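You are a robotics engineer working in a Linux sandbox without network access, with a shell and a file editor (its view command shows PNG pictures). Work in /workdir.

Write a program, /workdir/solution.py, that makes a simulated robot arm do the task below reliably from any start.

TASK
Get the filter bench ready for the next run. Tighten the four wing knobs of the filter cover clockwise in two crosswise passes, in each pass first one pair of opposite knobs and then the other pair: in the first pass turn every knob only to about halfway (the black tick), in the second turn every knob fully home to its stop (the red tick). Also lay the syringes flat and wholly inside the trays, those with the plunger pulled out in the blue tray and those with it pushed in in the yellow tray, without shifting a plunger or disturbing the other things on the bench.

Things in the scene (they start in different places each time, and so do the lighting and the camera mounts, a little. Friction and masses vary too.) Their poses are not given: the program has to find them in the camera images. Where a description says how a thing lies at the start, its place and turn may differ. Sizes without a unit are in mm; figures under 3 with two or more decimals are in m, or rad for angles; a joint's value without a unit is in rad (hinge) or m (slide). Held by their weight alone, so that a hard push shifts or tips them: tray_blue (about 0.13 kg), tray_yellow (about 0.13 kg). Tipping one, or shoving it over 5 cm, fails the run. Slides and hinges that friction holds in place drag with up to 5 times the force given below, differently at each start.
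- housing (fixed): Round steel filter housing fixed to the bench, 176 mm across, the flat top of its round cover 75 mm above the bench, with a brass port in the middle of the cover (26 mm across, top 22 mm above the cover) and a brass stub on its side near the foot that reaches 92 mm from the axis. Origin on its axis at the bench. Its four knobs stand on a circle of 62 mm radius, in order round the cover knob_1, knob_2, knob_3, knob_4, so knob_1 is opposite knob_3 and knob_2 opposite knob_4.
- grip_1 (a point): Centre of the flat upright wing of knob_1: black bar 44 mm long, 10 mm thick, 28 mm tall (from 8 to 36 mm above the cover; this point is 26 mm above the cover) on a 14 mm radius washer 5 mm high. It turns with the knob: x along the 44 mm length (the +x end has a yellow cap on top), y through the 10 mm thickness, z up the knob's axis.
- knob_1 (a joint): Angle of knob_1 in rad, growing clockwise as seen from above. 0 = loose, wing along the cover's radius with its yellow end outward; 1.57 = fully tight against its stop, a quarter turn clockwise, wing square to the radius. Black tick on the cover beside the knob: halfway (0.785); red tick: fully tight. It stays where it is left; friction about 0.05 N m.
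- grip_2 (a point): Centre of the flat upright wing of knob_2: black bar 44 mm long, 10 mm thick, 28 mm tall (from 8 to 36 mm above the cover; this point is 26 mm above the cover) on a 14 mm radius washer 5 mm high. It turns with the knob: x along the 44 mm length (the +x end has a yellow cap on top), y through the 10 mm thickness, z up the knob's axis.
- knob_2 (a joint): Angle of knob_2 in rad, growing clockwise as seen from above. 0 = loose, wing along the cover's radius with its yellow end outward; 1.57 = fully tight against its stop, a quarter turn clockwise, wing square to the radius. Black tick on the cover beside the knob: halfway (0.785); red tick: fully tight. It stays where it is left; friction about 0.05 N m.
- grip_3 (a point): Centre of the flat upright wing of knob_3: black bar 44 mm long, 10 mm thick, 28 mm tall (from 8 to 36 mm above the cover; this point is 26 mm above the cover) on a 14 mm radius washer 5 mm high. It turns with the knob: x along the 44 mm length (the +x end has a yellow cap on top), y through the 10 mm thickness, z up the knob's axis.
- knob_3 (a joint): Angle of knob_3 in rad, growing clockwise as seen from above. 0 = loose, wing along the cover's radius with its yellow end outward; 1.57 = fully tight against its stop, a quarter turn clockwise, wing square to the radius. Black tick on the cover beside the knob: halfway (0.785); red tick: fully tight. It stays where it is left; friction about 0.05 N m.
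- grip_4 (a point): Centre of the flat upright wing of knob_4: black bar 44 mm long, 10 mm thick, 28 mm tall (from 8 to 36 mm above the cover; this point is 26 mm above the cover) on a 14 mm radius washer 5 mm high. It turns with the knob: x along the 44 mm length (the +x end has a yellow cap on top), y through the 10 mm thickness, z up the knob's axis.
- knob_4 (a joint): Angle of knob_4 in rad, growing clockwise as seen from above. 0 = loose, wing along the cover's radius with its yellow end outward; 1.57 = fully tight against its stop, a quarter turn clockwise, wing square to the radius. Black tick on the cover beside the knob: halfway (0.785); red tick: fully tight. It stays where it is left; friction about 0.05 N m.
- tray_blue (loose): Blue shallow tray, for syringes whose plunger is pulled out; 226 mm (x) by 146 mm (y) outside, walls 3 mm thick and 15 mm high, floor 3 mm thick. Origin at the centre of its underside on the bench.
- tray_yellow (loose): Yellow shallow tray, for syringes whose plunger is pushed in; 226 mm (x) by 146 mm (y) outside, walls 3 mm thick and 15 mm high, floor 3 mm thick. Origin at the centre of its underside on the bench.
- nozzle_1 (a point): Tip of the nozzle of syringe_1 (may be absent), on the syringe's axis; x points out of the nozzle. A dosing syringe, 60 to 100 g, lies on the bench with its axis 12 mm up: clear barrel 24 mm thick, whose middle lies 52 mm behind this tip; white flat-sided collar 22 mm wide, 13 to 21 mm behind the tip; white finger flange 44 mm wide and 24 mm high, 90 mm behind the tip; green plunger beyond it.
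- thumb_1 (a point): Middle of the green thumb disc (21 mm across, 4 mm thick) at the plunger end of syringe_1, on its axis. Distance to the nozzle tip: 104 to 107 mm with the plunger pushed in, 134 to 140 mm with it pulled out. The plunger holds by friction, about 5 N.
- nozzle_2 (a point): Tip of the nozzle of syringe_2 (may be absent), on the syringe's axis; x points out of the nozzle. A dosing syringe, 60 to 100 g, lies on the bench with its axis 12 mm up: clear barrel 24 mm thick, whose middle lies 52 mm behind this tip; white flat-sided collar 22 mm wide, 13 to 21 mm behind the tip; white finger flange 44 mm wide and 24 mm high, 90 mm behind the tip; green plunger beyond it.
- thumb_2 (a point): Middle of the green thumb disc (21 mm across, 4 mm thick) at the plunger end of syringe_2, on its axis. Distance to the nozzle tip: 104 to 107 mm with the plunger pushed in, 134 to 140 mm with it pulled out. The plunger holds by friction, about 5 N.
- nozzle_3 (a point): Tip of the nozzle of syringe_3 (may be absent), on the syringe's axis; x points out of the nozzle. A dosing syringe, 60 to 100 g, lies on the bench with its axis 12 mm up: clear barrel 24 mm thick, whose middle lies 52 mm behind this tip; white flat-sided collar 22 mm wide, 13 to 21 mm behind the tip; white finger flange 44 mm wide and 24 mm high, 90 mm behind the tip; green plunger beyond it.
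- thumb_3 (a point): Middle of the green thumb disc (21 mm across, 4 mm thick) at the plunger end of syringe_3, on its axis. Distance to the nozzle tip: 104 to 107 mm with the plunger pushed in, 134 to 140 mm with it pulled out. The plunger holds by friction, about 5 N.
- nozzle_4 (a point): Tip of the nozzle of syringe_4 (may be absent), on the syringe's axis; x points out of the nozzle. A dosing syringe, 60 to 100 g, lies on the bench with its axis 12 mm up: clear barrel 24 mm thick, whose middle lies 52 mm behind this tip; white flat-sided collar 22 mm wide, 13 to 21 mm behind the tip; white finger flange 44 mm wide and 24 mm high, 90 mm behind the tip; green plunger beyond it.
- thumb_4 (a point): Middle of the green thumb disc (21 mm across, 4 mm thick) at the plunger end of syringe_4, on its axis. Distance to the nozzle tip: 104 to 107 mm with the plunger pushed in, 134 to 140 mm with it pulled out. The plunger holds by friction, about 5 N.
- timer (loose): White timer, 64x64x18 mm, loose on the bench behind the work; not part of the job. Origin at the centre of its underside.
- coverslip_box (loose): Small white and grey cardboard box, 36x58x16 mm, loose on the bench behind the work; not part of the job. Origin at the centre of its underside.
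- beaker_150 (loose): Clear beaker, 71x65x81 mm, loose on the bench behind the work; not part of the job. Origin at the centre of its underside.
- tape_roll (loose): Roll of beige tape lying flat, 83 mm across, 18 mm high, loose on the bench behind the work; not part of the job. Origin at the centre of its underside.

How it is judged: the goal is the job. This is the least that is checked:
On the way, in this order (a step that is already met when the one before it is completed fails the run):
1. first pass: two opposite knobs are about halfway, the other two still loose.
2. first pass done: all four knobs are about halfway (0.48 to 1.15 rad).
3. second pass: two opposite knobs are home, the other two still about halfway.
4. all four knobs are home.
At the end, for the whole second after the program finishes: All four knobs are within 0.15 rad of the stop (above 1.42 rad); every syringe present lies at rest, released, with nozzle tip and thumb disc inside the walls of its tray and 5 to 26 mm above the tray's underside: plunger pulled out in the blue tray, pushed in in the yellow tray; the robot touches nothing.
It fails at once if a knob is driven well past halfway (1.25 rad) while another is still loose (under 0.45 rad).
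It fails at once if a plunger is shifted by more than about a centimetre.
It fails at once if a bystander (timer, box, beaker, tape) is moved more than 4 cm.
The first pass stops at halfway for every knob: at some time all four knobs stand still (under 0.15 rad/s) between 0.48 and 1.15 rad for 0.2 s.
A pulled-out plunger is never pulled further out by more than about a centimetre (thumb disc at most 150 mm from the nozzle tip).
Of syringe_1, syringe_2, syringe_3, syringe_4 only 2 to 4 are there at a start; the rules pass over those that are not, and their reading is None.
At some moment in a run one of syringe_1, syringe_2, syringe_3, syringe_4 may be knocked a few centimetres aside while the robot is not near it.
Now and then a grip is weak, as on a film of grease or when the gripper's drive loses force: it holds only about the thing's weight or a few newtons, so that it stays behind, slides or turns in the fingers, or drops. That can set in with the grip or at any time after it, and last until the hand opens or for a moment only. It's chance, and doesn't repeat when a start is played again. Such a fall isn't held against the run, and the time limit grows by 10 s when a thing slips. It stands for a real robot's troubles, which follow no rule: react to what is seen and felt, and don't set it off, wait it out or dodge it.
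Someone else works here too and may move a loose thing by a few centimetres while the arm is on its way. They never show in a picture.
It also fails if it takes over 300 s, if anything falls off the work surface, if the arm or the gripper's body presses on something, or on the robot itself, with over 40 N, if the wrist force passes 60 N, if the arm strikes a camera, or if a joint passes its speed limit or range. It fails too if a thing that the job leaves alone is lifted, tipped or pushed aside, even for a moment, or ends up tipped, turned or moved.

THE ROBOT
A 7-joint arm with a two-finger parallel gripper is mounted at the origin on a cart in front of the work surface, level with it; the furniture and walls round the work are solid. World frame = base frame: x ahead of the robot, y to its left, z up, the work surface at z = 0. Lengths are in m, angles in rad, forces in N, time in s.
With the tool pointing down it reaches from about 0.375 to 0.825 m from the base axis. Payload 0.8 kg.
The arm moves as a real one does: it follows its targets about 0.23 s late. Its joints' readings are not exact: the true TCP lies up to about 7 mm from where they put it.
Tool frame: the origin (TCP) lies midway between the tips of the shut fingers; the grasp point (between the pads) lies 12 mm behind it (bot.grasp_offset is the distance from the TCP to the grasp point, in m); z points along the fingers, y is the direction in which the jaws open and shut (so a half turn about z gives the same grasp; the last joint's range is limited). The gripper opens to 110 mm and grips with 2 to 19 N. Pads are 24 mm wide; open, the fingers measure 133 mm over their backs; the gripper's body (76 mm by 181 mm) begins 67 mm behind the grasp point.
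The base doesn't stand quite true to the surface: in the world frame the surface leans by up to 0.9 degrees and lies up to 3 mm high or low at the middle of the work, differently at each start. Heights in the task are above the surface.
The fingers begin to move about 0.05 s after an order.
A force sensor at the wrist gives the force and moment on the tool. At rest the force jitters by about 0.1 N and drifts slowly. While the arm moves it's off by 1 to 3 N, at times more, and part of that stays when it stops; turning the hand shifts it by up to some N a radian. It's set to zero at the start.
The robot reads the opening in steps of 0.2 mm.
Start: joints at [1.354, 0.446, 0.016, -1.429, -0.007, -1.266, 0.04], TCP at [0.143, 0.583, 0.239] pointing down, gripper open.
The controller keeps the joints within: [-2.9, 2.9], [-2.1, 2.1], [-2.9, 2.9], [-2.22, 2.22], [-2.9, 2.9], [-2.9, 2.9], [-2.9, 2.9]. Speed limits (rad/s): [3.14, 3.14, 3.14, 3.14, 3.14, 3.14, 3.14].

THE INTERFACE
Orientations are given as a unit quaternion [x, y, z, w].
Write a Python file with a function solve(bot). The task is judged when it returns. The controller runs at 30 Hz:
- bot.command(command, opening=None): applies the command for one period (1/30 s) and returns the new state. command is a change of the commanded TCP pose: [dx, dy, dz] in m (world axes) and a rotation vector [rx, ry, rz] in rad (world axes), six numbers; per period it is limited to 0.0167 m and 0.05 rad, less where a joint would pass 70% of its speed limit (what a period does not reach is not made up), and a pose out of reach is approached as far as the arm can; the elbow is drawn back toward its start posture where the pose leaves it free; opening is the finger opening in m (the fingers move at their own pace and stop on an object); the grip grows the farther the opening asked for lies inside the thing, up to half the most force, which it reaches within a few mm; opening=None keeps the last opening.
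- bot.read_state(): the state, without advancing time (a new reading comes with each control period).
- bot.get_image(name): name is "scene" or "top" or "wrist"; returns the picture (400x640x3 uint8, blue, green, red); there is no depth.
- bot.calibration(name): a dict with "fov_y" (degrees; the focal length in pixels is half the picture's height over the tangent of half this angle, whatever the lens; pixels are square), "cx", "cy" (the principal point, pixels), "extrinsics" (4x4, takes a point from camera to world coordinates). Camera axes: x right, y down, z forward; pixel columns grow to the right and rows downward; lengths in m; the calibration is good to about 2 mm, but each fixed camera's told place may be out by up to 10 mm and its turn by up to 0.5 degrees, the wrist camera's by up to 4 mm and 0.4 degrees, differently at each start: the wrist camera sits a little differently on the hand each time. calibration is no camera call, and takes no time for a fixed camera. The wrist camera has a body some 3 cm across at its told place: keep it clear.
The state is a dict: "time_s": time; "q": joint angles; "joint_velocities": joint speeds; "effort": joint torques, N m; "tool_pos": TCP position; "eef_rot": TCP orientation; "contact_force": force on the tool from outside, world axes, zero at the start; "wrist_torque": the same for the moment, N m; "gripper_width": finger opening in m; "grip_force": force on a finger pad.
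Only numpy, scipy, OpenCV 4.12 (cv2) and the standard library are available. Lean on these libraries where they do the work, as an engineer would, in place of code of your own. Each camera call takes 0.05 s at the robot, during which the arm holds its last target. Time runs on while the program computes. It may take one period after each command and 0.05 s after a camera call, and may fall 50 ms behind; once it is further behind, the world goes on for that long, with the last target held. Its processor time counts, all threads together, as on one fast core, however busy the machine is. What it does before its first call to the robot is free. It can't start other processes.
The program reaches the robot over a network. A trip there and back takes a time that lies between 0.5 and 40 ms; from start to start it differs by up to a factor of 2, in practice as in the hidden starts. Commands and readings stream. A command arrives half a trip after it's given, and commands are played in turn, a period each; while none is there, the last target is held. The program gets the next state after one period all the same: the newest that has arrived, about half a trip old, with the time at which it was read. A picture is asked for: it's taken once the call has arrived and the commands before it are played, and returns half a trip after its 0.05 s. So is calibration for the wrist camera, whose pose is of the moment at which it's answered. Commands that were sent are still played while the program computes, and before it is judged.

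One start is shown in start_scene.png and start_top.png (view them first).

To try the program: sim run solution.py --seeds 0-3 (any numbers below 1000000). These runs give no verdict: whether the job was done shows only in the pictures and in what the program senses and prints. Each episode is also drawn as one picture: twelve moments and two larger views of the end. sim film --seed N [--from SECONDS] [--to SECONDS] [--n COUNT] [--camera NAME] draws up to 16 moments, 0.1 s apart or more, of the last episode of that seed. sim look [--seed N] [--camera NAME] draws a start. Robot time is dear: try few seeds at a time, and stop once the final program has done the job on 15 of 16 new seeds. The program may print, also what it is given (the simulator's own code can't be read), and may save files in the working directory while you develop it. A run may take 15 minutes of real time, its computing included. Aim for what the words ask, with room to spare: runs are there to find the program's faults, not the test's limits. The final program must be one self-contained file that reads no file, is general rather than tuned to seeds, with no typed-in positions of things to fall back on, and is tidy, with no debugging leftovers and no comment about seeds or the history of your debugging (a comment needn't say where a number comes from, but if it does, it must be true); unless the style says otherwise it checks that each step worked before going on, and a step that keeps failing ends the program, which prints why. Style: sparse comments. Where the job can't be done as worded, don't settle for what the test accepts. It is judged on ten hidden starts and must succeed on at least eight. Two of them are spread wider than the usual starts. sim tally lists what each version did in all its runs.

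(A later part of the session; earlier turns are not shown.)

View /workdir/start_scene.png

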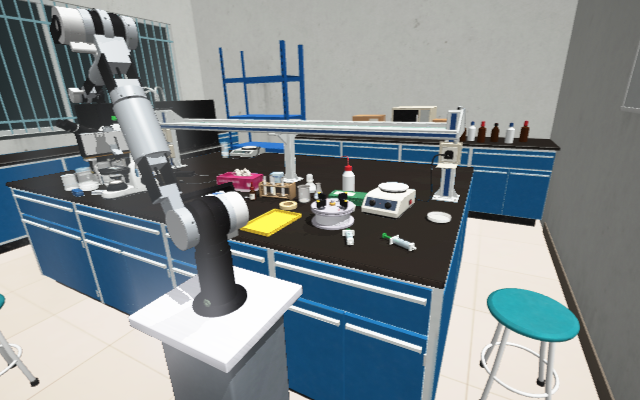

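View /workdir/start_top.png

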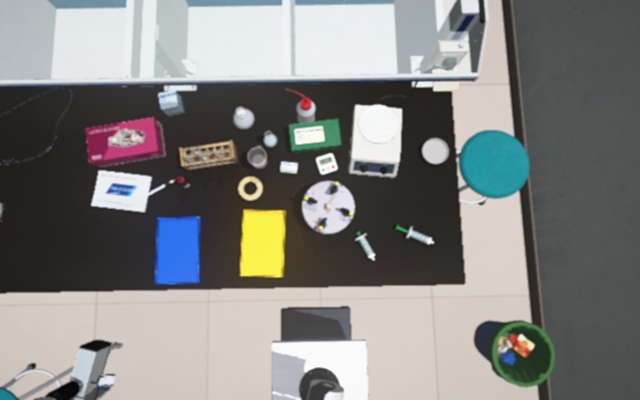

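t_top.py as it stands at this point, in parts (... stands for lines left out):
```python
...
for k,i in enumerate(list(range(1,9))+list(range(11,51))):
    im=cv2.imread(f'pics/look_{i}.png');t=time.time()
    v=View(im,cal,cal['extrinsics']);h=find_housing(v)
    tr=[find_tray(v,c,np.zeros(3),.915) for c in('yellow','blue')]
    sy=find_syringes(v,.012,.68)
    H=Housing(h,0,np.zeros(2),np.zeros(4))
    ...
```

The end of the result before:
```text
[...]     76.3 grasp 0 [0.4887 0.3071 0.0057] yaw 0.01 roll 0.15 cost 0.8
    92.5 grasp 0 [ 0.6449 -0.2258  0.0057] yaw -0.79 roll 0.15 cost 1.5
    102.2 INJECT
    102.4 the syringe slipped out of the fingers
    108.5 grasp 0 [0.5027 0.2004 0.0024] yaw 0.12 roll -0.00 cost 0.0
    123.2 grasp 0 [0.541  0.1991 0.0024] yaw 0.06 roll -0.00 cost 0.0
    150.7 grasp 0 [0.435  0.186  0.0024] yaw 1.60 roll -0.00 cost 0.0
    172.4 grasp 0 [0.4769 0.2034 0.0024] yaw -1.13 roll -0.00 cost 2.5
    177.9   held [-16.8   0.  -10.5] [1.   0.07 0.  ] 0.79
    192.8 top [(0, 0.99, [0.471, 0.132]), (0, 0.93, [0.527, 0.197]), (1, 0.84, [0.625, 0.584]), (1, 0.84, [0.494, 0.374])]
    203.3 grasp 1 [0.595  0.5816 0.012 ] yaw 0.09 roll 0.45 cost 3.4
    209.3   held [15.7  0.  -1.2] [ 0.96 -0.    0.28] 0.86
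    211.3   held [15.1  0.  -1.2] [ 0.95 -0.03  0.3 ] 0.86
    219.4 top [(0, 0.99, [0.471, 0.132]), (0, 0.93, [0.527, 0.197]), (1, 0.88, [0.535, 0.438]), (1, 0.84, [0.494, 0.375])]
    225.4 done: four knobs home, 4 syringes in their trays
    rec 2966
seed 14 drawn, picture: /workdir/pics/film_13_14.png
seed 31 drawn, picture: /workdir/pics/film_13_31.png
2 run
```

```bash
cd /workdir; python3 show.py 52658 85 115; cp m.png m1.png; python3 show.py 24221 69 200; cp m.png m2.png; python3 show.py 2966 102 195; cp m.png m3.png; sim film --seed 36 --from 154 --to 157.3 --n 4 --camera wrist; python3 - <<'E'
from show import *
np.set_printoptions(precision=4,suppress=True,linewidth=170)
r=load('1137');L=np.array(r['log'])
for t in (157.2,181.8,207.3):
  for l in L[(L[:,0]>t-.5)&(L[:,0]<t+.2)][::4]: print(l[0].round(2),l[3].round(4),l[6:9].round(4),l[9:15].round(1),l[15]*1e3,l[16].round(2))
E
```

View /workdir/m1.png

View /workdir/m2.png

View /workdir/m3.png

```text
picture: /workdir/pics/part_1_36.png
156.73 0.1008 [0.5392 0.0199 0.1051] [-2.2  1.8  0.6  0.1 -0.1  0. ] 34.068 0.0
156.87 0.0988 [0.5389 0.0196 0.1031] [-1.8  2.   0.1  0.1 -0.1  0. ] 34.068 0.0
157.0 0.0969 [0.5387 0.0194 0.1011] [-2.4  1.4  0.   0.1 -0.1  0. ] 34.068 0.0
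157.13 0.1052 [0.5386 0.0193 0.0997] [-3.7  2.9  6.3 -0.   0.4 -0.1] 34.068 3.12
157.27 0.1003 [0.5386 0.0193 0.0997] [-3.2  3.1  7.5  0.   0.4 -0.1] 34.068 3.69
181.32 0.1046 [0.5446 0.0172 0.1093] [-1.9  1.9  0.3 -0.  -0.   0. ] 34.068 0.0
181.45 0.1026 [0.5445 0.0172 0.1071] [-1.7  2.   0.4 -0.  -0.   0. ] 34.068 0.0
181.58 0.1006 [0.5445 0.0172 0.105 ] [-1.9  1.8  0.9 -0.   0.   0. ] 34.068 0.0
181.72 0.0986 [0.5445 0.0172 0.103 ] [-2.5  2.5  6.5  0.   0.3 -0. ] 34.068 3.85
181.85 0.1035 [0.5445 0.0172 0.103 ] [-4.7  2.7  9.   0.   0.7 -0. ] 34.068 4.48
181.98 0.1035 [0.5445 0.0172 0.103 ] [-2.4  2.4  7.8 -0.   0.2  0. ] 34.068 3.86
206.81 0.1005 [0.5497 0.0134 0.1048] [-2.5  1.6  0.1  0.  -0.1  0. ] 34.068 0.0
206.94 0.0985 [0.5495 0.0132 0.1028] [-2.1  2.  -0.2  0.  -0.1  0. ] 34.068 0.0
207.08 0.0965 [0.5492 0.013  0.1008] [-2.5  1.7  0.2  0.1 -0.1  0. ] 34.068 0.0
207.21 0.1053 [0.5492 0.0129 0.0996] [-3.9  2.9  6.1  0.   0.5 -0.1] 34.068 3.02
207.34 0.1002 [0.5492 0.0129 0.0996] [-2.8  3.6  8.3  0.1  0.4 -0.1] 34.068 4.15
207.48 0.1002 [0.5491 0.0129 0.0996] [-1.8  3.5  7.8  0.1  0.2 -0. ] 34.068 3.99
```

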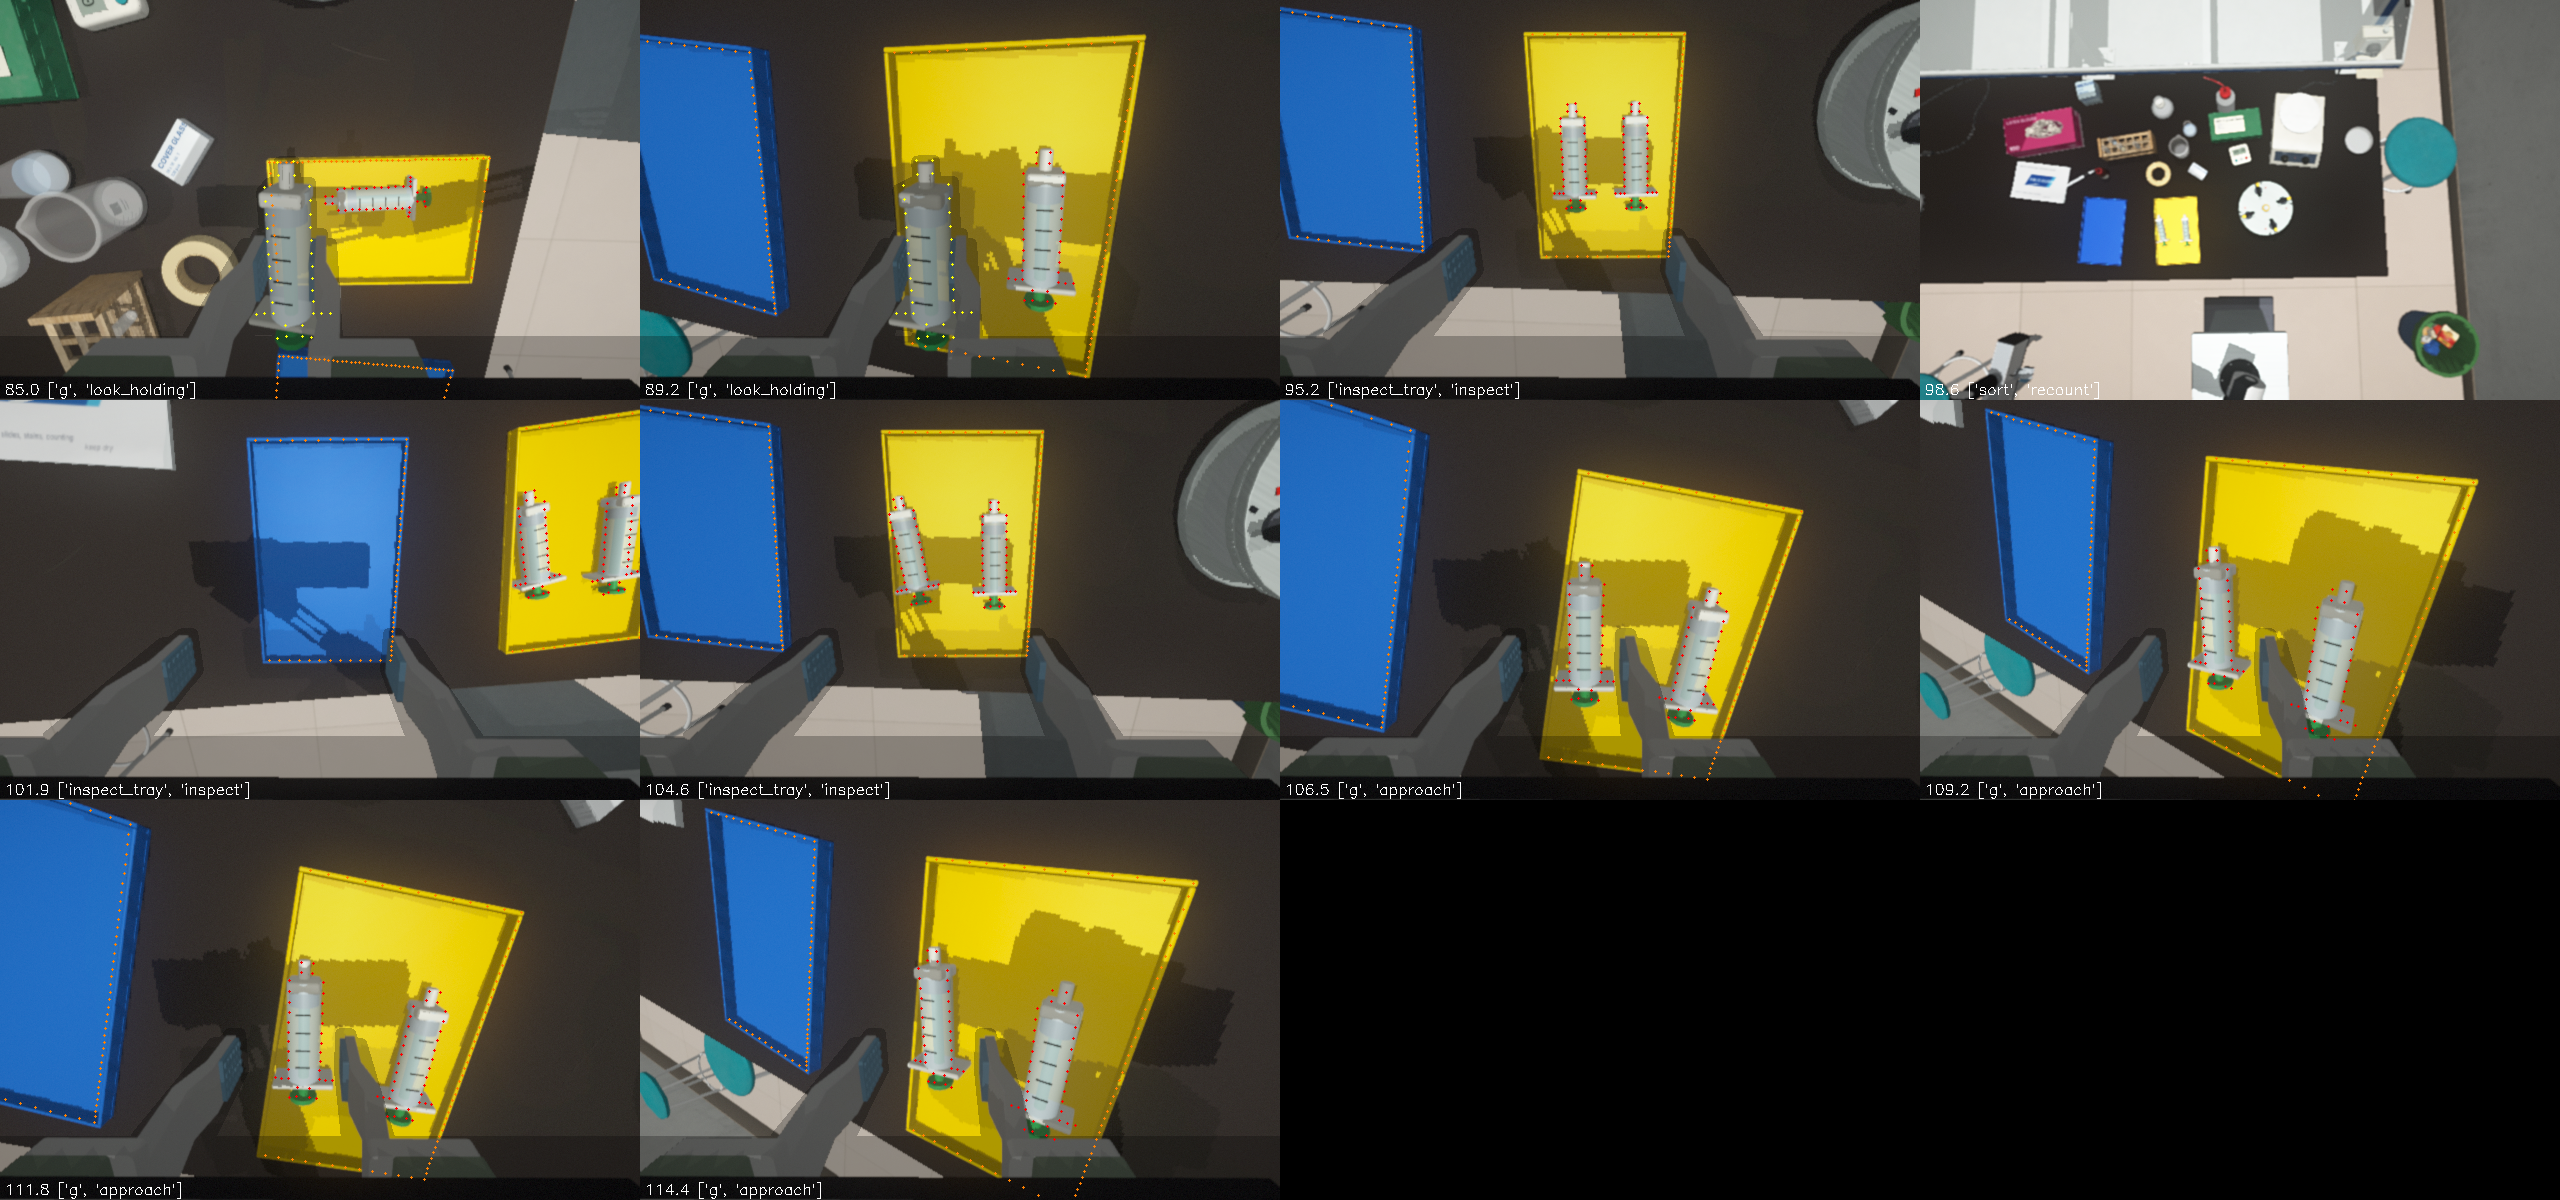

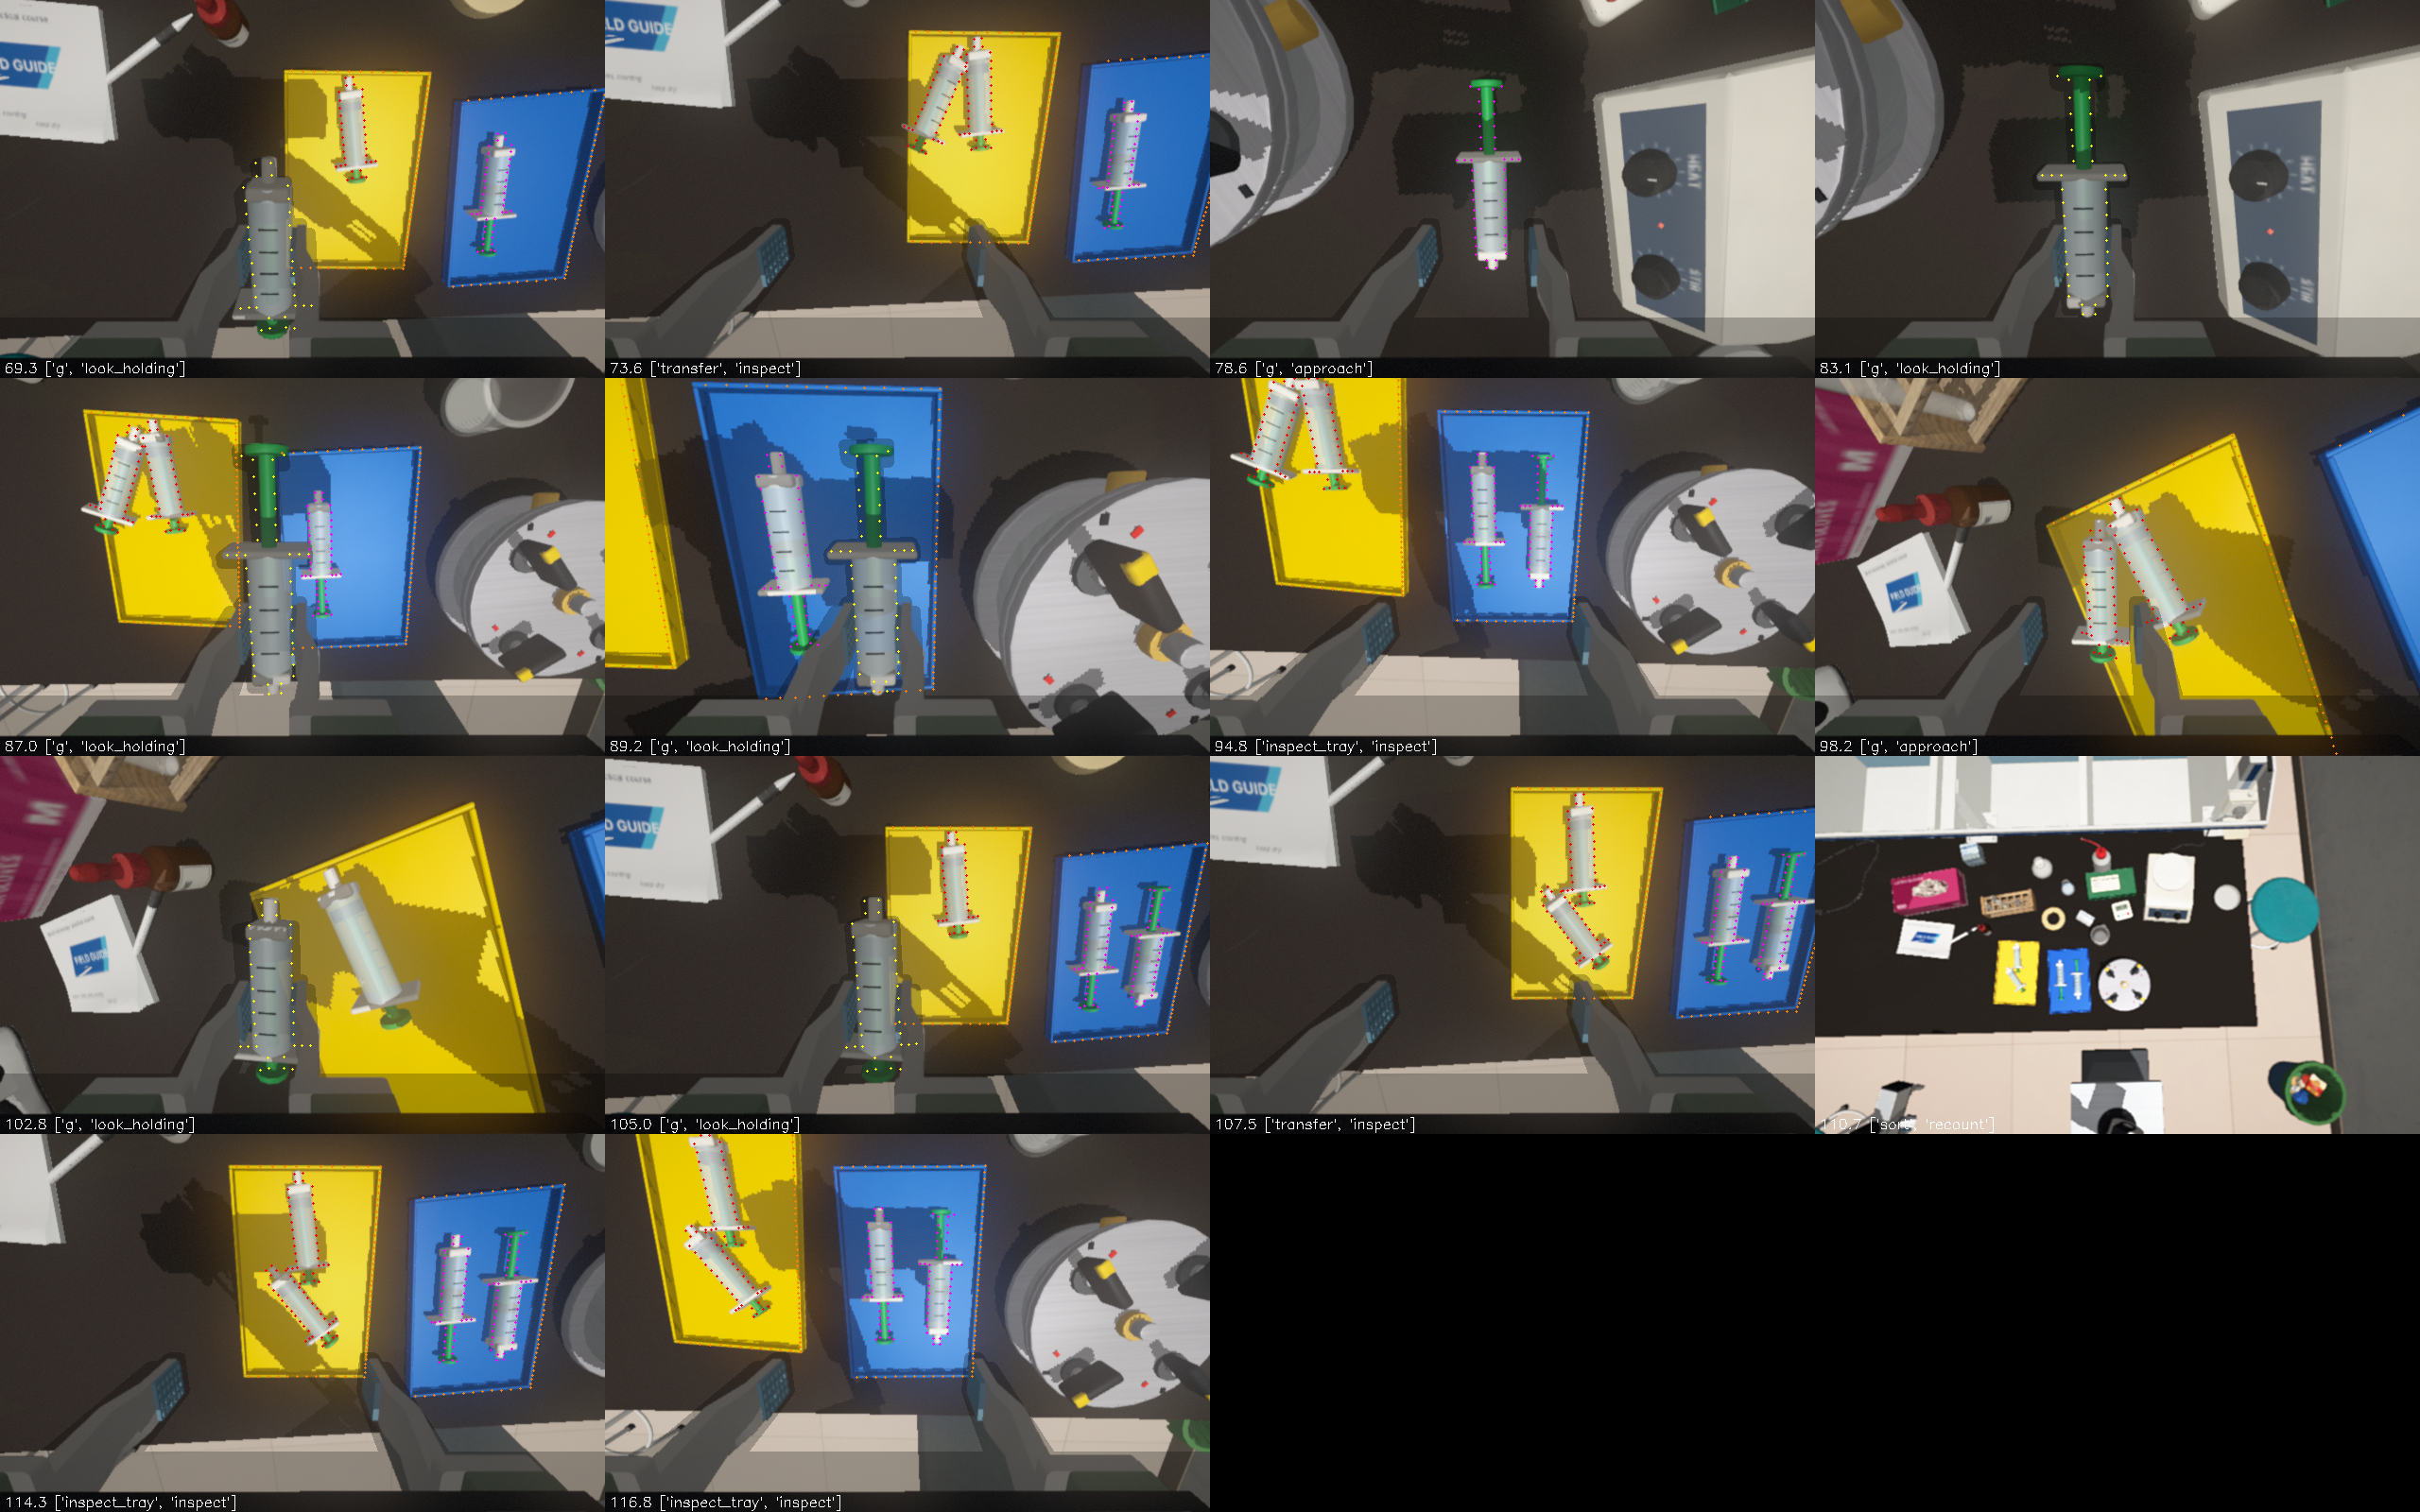

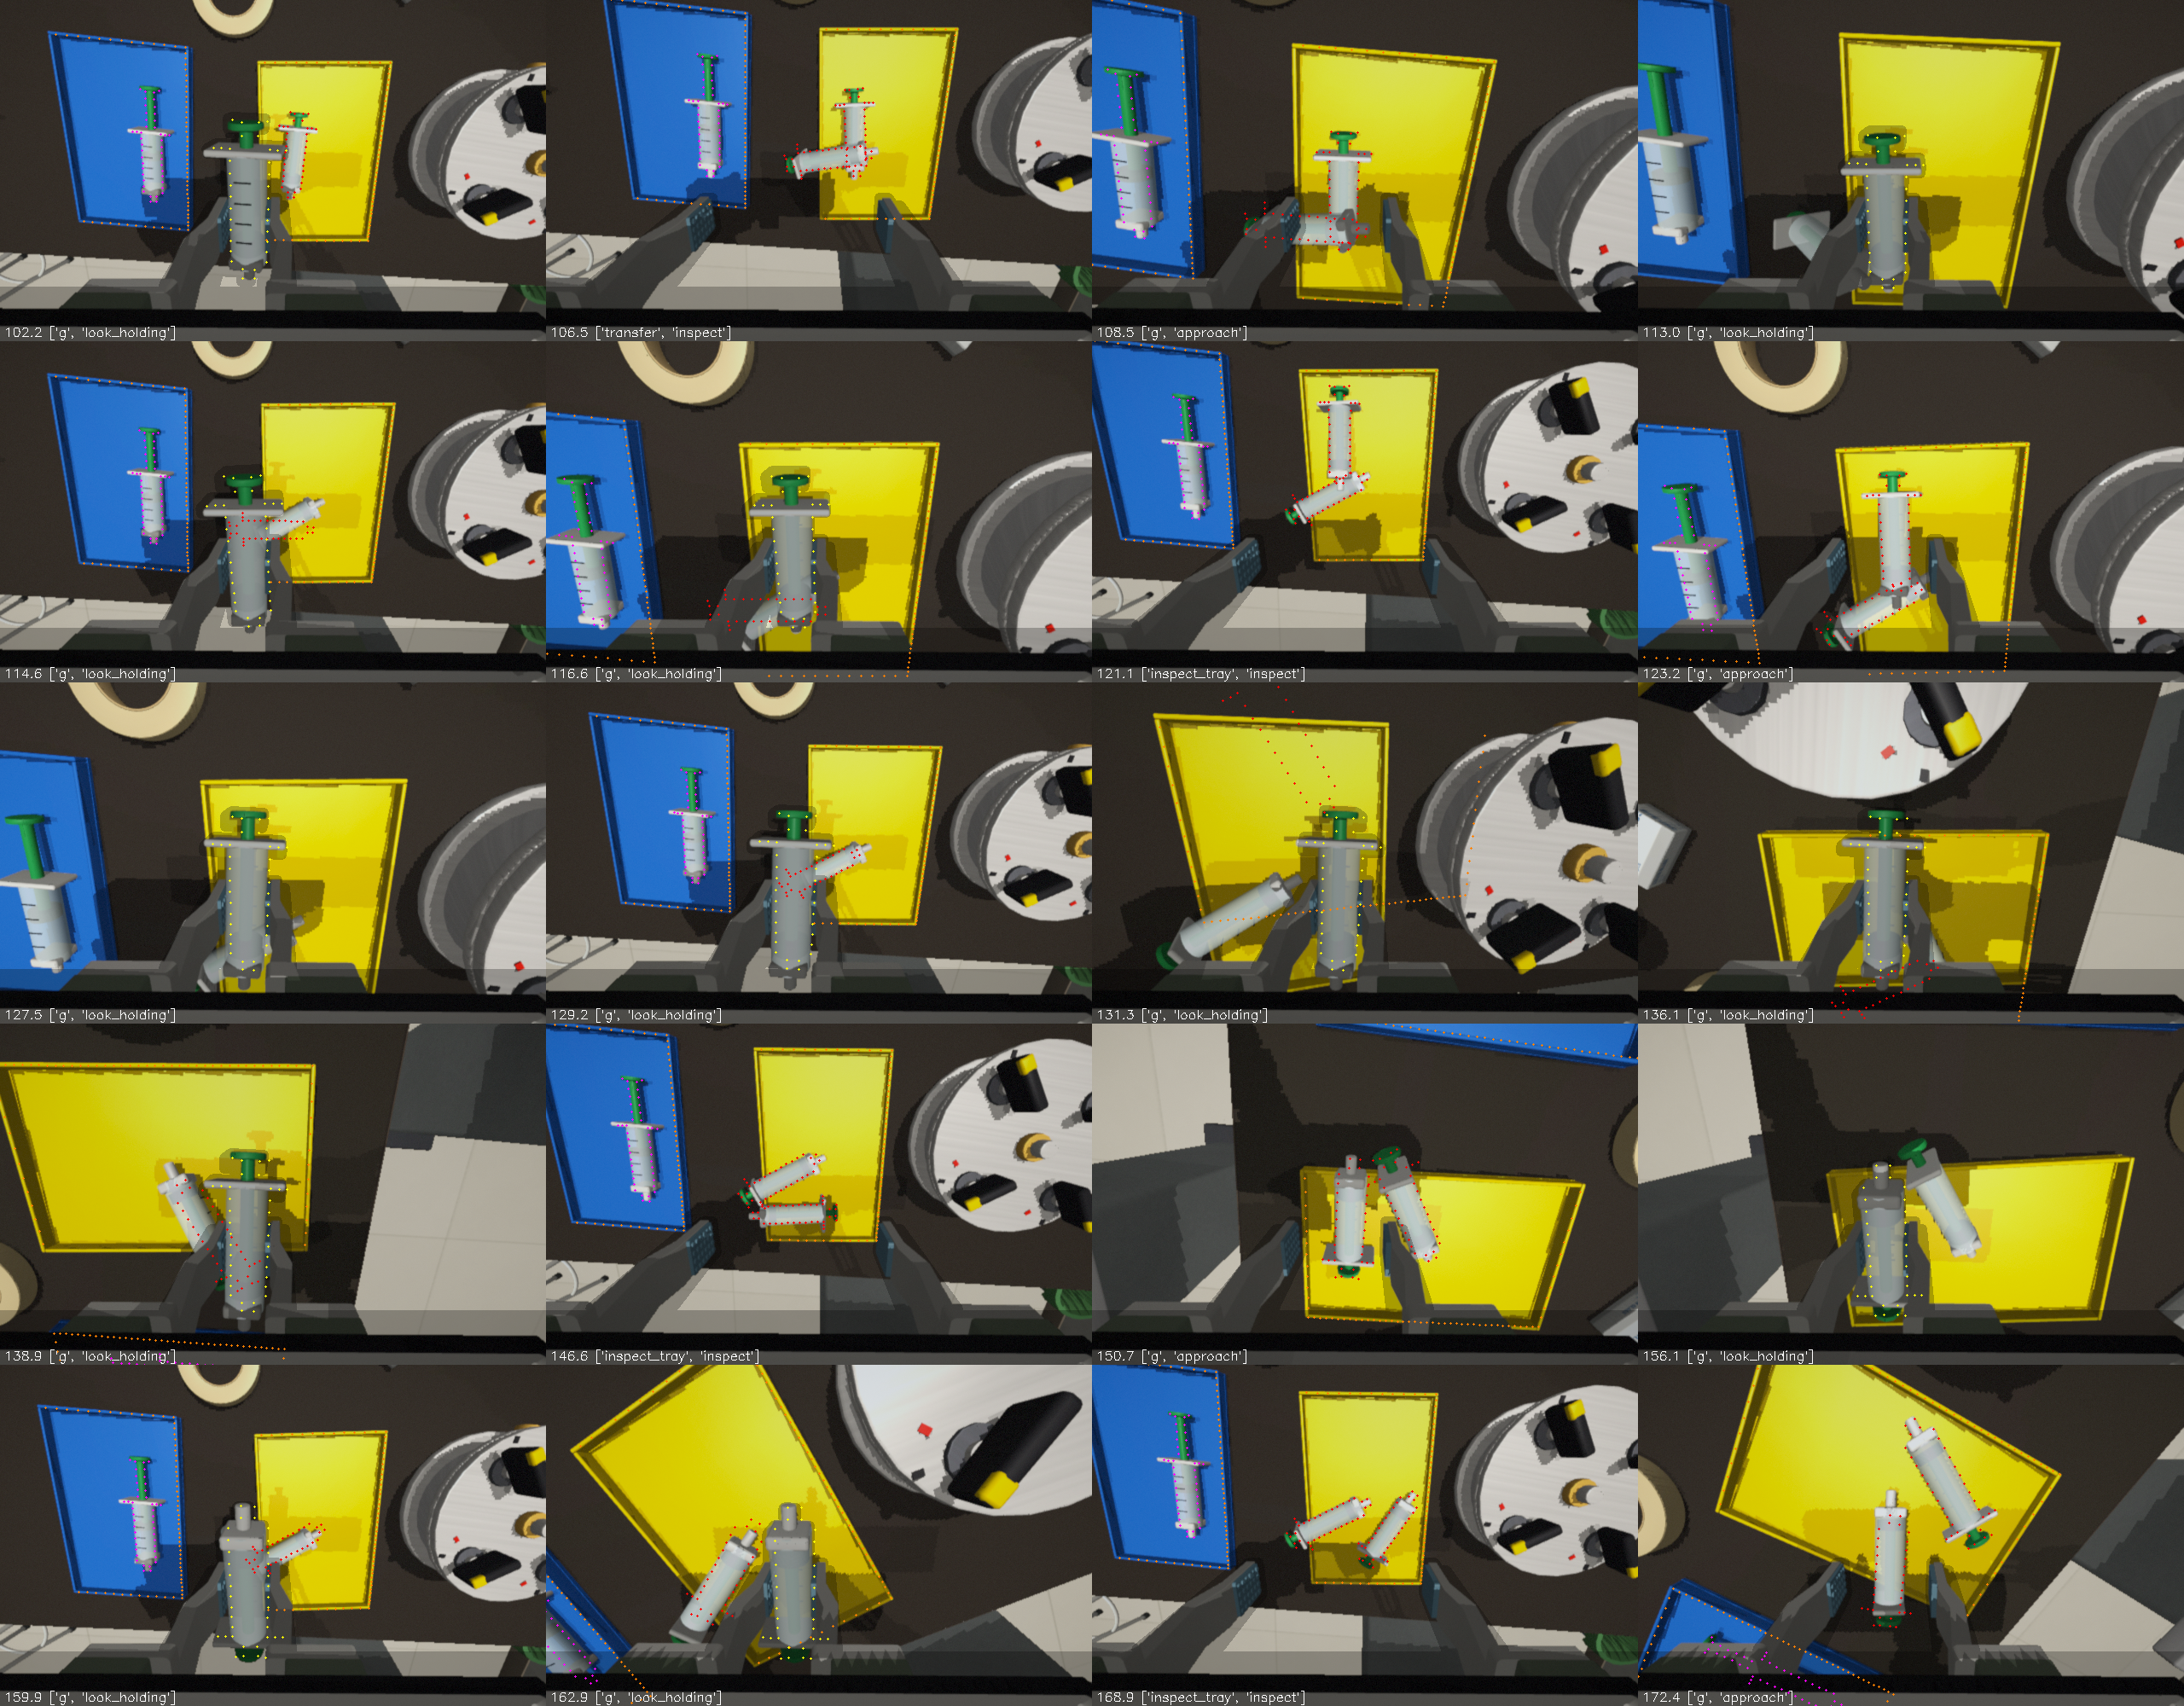

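```bash
cd /workdir; python3 - <<'E'
from ed import *
rep('''def find_tray(view, colour, near, within):
    """Fit the tray's outline to the largest patch of its colour near a place."""
''','''def find_tray(view, colour, bench_z, before=None):
    """Fit the tray's outline to the largest patch of its colour, within reach or near where it was before."""
    near, within = (before.centre, 0.15) if before else (np.zeros(2), REACH[1] + 0.1)
''')
rep("near[2] + TRAY_RIM)","bench_z + TRAY_RIM)")
between("    levels = [view.on_plane(pixels, near[2]","def probe_table",'''    levels = [view.on_plane(pixels, bench_z + z) for z in (0, TRAY_RIM)]
    middle, (width, height), degrees = cv2.minAreaRect(levels[1][:, :2].astype(np.float32))
    if before:
        starts = np.array([[*before.centre[:2], before.yaw], [*middle, before.yaw]])
    else:
        starts = np.array([[*middle, np.radians(degrees) + (height > width) * np.pi / 2]])

    def misfit(p):
        tray = Tray(at_height(p, bench_z), p[2])
        outside = np.minimum(*((abs(tray.local(level)[:, :2]) - TRAY_HALF).max(1) for level in levels))
        return np.r_[outside, (p - starts[0]) * [0.2, 0.2, 0.02]]

    fit = min((least_squares(misfit, start, loss="cauchy", f_scale=0.003, x_scale=[1, 1, 10]) for start in starts),
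              key=lambda fit: fit.cost)
    if np.mean(abs(fit.fun) < 0.005) < 0.7 or abs(fit.x[2] - starts[0, 2]) > 0.6:
        return None
    return Tray(at_height(fit.x, bench_z), wrap(fit.x[2], np.pi))


''')
rep("COLOUR[out], self.bench_z * UP, REACH[1] + 0.1)","COLOUR[out], self.bench_z)")
rep("find_tray(view, COLOUR[out], old.centre, 0.15)","find_tray(view, COLOUR[out], self.bench_z, old)")
rep("old.surface()).mean() < 0.6","old.surface()).mean() < 0.45")
rep("BARREL_R, 0.84)","BARREL_R, 0.86)")
rep("(np.hypot(*spots.T[:2]) < REACH[1] + 0.1)]","(np.hypot(*spots.T[:2]) < REACH[1] + 0.07)]")
rep("TRAVEL_Z = 0.155","TRAVEL_Z, SURVEY_Z = 0.14, 0.16")
rep('''        arm.move(arm.camera_over(point, self.safe_z, yaw, (-0.045, 0)), yaw, 0.0)''','''        arm.move(arm.camera_over(point, self.bench_z + SURVEY_Z, yaw, (-0.045, 0)), yaw, 0.0)''')
rep("self.housing.centre, self.safe_z + 0.03, 0.0, offset)","self.housing.centre, self.safe_z + 0.045, 0.0, offset)")
rep("safe_z + 0.015 * self.on_cover(syringe)):","safe_z + 0.03 * self.on_cover(syringe)):")
between('''    def is_sorted''','''    def on_cover''','''    def within_walls(self, syringe):
        tray = self.trays[syringe.out]
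        return tray.margin(syringe.along([0, LENGTH[syringe.out]])) > 0.002 and tray.margin(syringe.outline()) > -0.003

    def is_sorted(self, syringe):
        return self.within_walls(syringe) and all(other.room(syringe.surface()) > -0.003
                                                  for other in self.syringes if other is not syringe)

''')
rep("key=lambda s: self.plan_grasp(s).cost + 20 * s.tries))","key=self.difficulty))")
rep('''    def sort(self):''','''    def difficulty(self, syringe):
        """Of two that overlap in a tray, one that also lies over a wall or higher up goes first."""
        buried = 30 - 1000 * (syringe.mid[2] - self.bench_z - BARREL_R) if self.within_walls(syringe) else 0
        return self.plan_grasp(syringe).cost + 20 * syringe.tries + buried

    def sort(self):''')
rep('''                + 3 * shortfall(clearance(np.vstack([housing, loose]), fingers), 0.005)
''','''                + 10 * shortfall(clearance(housing, fingers), 0.005) + 4 * shortfall(clearance(loose, fingers), 0.005)
''')
rep("np.linspace(-0.03, 0.018, 9)","np.linspace(-0.036, 0.018, 10)")
rep("[0.2, 0.008, 0.002]","[0.2, 0.009, 0.002]")
rep("*(self.place(0.013 * ring[::6], z) for z in (0.011, 0.022))]","self.place(0.007 * ring[::9], 0.022)]\n        parts += [self.place(0.014 * ring[::5], z) for z in (0.011, 0.022)]")
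between("    def approach","    def take_hold",'''    def hover(self, syringe, grasp, safe_z):
        spot = grasp.backed_off(self.standoff(grasp, syringe) + 0.019)
        self.arm.opening = JAW_LOOK
        if not self.arm.travel(spot, grasp.yaw, grasp.roll, safe_z):
            raise Retry("the syringe is out of reach")

    def approach(self, syringe, plan):
        """Hover over the syringe until a fresh picture finds it where it was expected; returns the grasp."""
        arm, grasp = self.arm, plan(syringe)
        self.hover(syringe, grasp, self.safe_z + 0.03 * self.on_cover(syringe))
        if self.on_cover(syringe):
            return grasp
        for _ in range(4):
            expected = syringe.along([0, 0.09])
            if syringe not in self.update(arm.look()) and syringe not in self.inspect(syringe.mid, arm.yaw):
                self.syringes.remove(syringe)
                raise Retry("the syringe is no longer where it was")
            grasp = plan(syringe)
            spot = grasp.backed_off(arm.pos[2] - grasp.pos[2])
            change = gap(spot, arm.pos) + 0.08 * (abs(grasp.yaw - arm.yaw) + abs(grasp.roll - arm.roll))
            if change < 0.016:
                return grasp
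            self.hover(syringe, grasp, 0.0 if change < 0.035 else self.safe_z)
            if max(map(gap, expected, syringe.along([0, 0.09]))) < 0.007:
                return grasp
        raise Retry("the syringe does not hold still in the pictures")

''')
rep('''        tray = self.trays[held.out]
        safe_z = self.safe_z + max(0.0, held.droop() - 0.025)
        arm.travel(into_reach(at_height(tray.world([0, 0.07, 0]), safe_z)), tray.yaw, 0.0, safe_z)
        view, held = self.look_holding(held)
        self.update(view)
''','''        safe_z = self.safe_z + held.droop()
''')
rep('''            if steady and gap(planned_for.centre, self.trays[held.out].centre) < 0.008:
                break
''','''            tray = self.trays[held.out]
            crowded = self.room_for(held.moved(release.rot, release.pos)) < room - 0.006
            if steady and not crowded and gap(planned_for.centre, tray.centre) + 0.08 * abs(planned_for.yaw - tray.yaw) < 0.009:
                break
''')
rep('''            height = max(self.standoff(release), held.droop() + 0.03) + 0.009
''','''            room = self.room_for(held.moved(release.rot, release.pos))
            height = max(self.standoff(release), held.droop() + 0.03) + 0.019
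''')
rep('''    def plan_release(self''','''    def room_for(self, syringe):
        return min([0.012] + [syringe.room(other.surface()) for other in self.syringes if gap(other.mid, syringe.mid) < 0.2])

    def plan_release(self''')
rep('''        others = np.vstack([np.empty((0, 3))] + [s.surface() for s in self.syringes if gap(s.mid, tray.centre) < 0.25])
''','')
rep("shortfall(Syringe(mid, rot.apply(flat.axis), held.out).room(others), 0.012)","shortfall(self.room_for(Syringe(mid, rot.apply(flat.axis), held.out)), 0.012)")
rep('''        if not (arm.feel(release.pos + 0.014 * UP, 0.03, 3.0)''','''        arm.glide(arm.pos - 0.015 * UP, speed=0.1)
        arm.wait(0.2)
        if not (arm.feel(release.pos + 0.014 * UP, 0.03, 3.0)''')
rep('''        arm.set_jaws(max(arm.width + 0.008, 0.016))
''','''        if not arm.opening:
            arm.set_jaws(max(arm.width + 0.008, 0.016))
''')
# knobs
rep('''    def turn(self, knob, target):
''','''    def turn(self, knob, target):
        """Returns whether the wing still lay flat between the pads at the end of the turn."""
''')
rep('''        arm.travel(grip + 0.028 * UP, yaw, 0.0, self.safe_z)
        if not arm.feel(grip, 0.035, limit=6.0):
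''','''        followed = False
        if arm.travel(grip + 0.028 * UP, yaw, 0.0, self.safe_z) and not arm.feel(grip, 0.035, limit=6.0):
''')
rep('''                self.twist(angle - target, rest)
''','''                self.twist(angle - target, rest)
                followed = 0.009 < arm.width < 0.012
''')
rep('''speed=0.2)

    def twist''','''speed=0.2)
        return followed

    def twist''')
between("    def bring","    def tighten",'''    def bring(self, knob, goal):
        for _ in range(4):
            followed = self.turn(knob, goal + PAST_STOP * (goal == HOME))
            self.observe(self.arm.yaw)
            angle = self.housing.angles[knob]
            print(f"knob {knob + 1}: {angle:.2f} rad, wanted {goal:.2f}")
            if angle > HOME - (0.12 if followed else 0.04) if goal == HOME else abs(angle - goal) < 0.15:
                return
        raise Failure(f"knob {knob + 1} stays at {angle:.2f} rad instead of {goal:.2f}")

''')
rep("HALFWAY, HOME = 0.785, 1.57","HALFWAY, HOME, PAST_STOP = 0.785, 1.57, 0.08")
rep("self.housing.angles[knob] < HOME - 0.07","self.housing.angles[knob] < HOME - 0.1")
between("    def sort(self):","def solve",'''    def sort(self):
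        most_sorted = setbacks = 0
        while True:
            if not self.waiting():
                if self.arm.state["time_s"] < TIME_BUDGET:
                    self.recount()
                if not self.waiting() and len(self.syringes) >= self.count:
                    return
            if self.waiting():
                self.transfer(min(self.waiting(), key=self.difficulty))
            else:
                print("a syringe is missing")
                setbacks += 2
            done = len(self.syringes) - len(self.waiting())
            setbacks = 0 if done > most_sorted else setbacks + 1
            most_sorted = max(most_sorted, done)
            late = self.arm.state["time_s"] > TIME_BUDGET
            if done < self.count and (late or setbacks > 5):
                raise Failure(f"{done} of {self.count} syringes are sorted and "
                              + ("time is running out" if late else "the next one keeps failing"))


''')
rep("TIME_BUDGET = 270.0","TIME_BUDGET = 278.0")
save()
E
sed -i "s/c,np.zeros(3),.915)/c,0.)/" t_top.py; python3 t_top.py | grep -c False
cat > t4.py <<'E'
from show import *
import glob,copy
np.set_printoptions(precision=4,suppress=True,linewidth=170,legacy='1.25')
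# tray fits on all recorded wrist views, also with the prior displaced by 3.5 cm
rng=np.random.default_rng(0);n=bad=none=0
for f in glob.glob('d/r*.pkl'):
    r=load(f[3:-4]);ref=None
    for d in r['views']:
        if 'T' not in d: continue
        v=mk(d)
        if d['who'][0]=='inspect_tray' or ref is None: ref=[Tray(**t) for t in d['T']]
        for t,c in zip(ref,('yellow','blue')):
            if v.sample(v.visible,t.surface()).mean()<.45: continue
            a=find_tray(v,c,d['bz'],t);b=find_tray(v,c,d['bz'],Tray(t.centre+.035*heading(rng.uniform(0,6.3)),t.yaw+rng.uniform(-.15,.15)));n+=1
            if a is None or b is None or gap(a.centre,b.centre)>.004 or gap(a.centre,t.centre)>.007:
                print(f,round(d['t'],1),c,d['who'],round(v.sample(v.visible,t.surface()).mean(),2),a and round(gap(a.centre,t.centre),3),b and round(gap(b.centre,t.centre),3))
    L=np.array(r['log']);i=np.where((L[:-1,16]>8)&(L[1:,16]<8)&(L[:-1,15]<.018))[0];print(f,(L[i-2,15]*1e3).round(1))
print(n)
r=load('1137');H=Housing(**[d for d in r['views'] if 'H' in d][-1]['H'])
vs=[mk(d) for d in r['views'] if d['who'][1]=='search_cover']
class A: yaw=0.;wrist_yaws=lambda s,*a:Arm.wrist_yaws(s,*a)
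S=Sorter(A(),mk(r['views'][0]),H.centre,H)
for k in (0,3,6):
    s=find_on_cover(vs[k:k+3],H);S.syringes=[s];g=S.plan_grasp(s);print(s,g,(g.pos-s.mid)@s.axis)
E
python3 t4.py
```

```text
0
d/r52658.pkl 42.5 blue ['g', 'look_holding'] 0.98 0.035 0.035
d/r52658.pkl 58.4 yellow ['g', 'approach'] 0.64 0.035 None
d/r52658.pkl [3.8 3.8]
d/r2966.pkl []
d/r21131.pkl [10.  10.7 10.  10.  11.  11.  11.  11. ]
d/r1137.pkl [10.  10.  10.7 10.  11.  11.  11.  11. ]
d/r24221.pkl []
195
Syringe(mid=array([0.54  , 0.0206, 0.0942]), axis=array([ 0.7056, -0.7082, -0.0234]), out=False, score=0.9453264582540407, tries=0) Grasp(pos=array([ 0.5655, -0.0049,  0.0814]), yaw=-0.7871869521269573, roll=-5.551115123125783e-17, cost=8.0) 0.03628064557221868
Syringe(mid=array([0.5401, 0.0211, 0.093 ]), axis=array([ 0.7105, -0.7029, -0.0337]), out=False, score=0.9461529780951151, tries=0) Grasp(pos=array([ 0.5656, -0.0042,  0.0798]), yaw=-0.7800582639682944, roll=-5.551115123125783e-17, cost=8.0) 0.03640466102644615
Syringe(mid=array([0.54  , 0.0205, 0.0945]), axis=array([ 0.7049, -0.709 , -0.0203]), out=False, score=0.9465895836478049, tries=0) Grasp(pos=array([ 0.5654, -0.005 ,  0.0817]), yaw=-0.7882785077185707, roll=-5.551115123125783e-17, cost=8.0) 0.03624412926579006
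```

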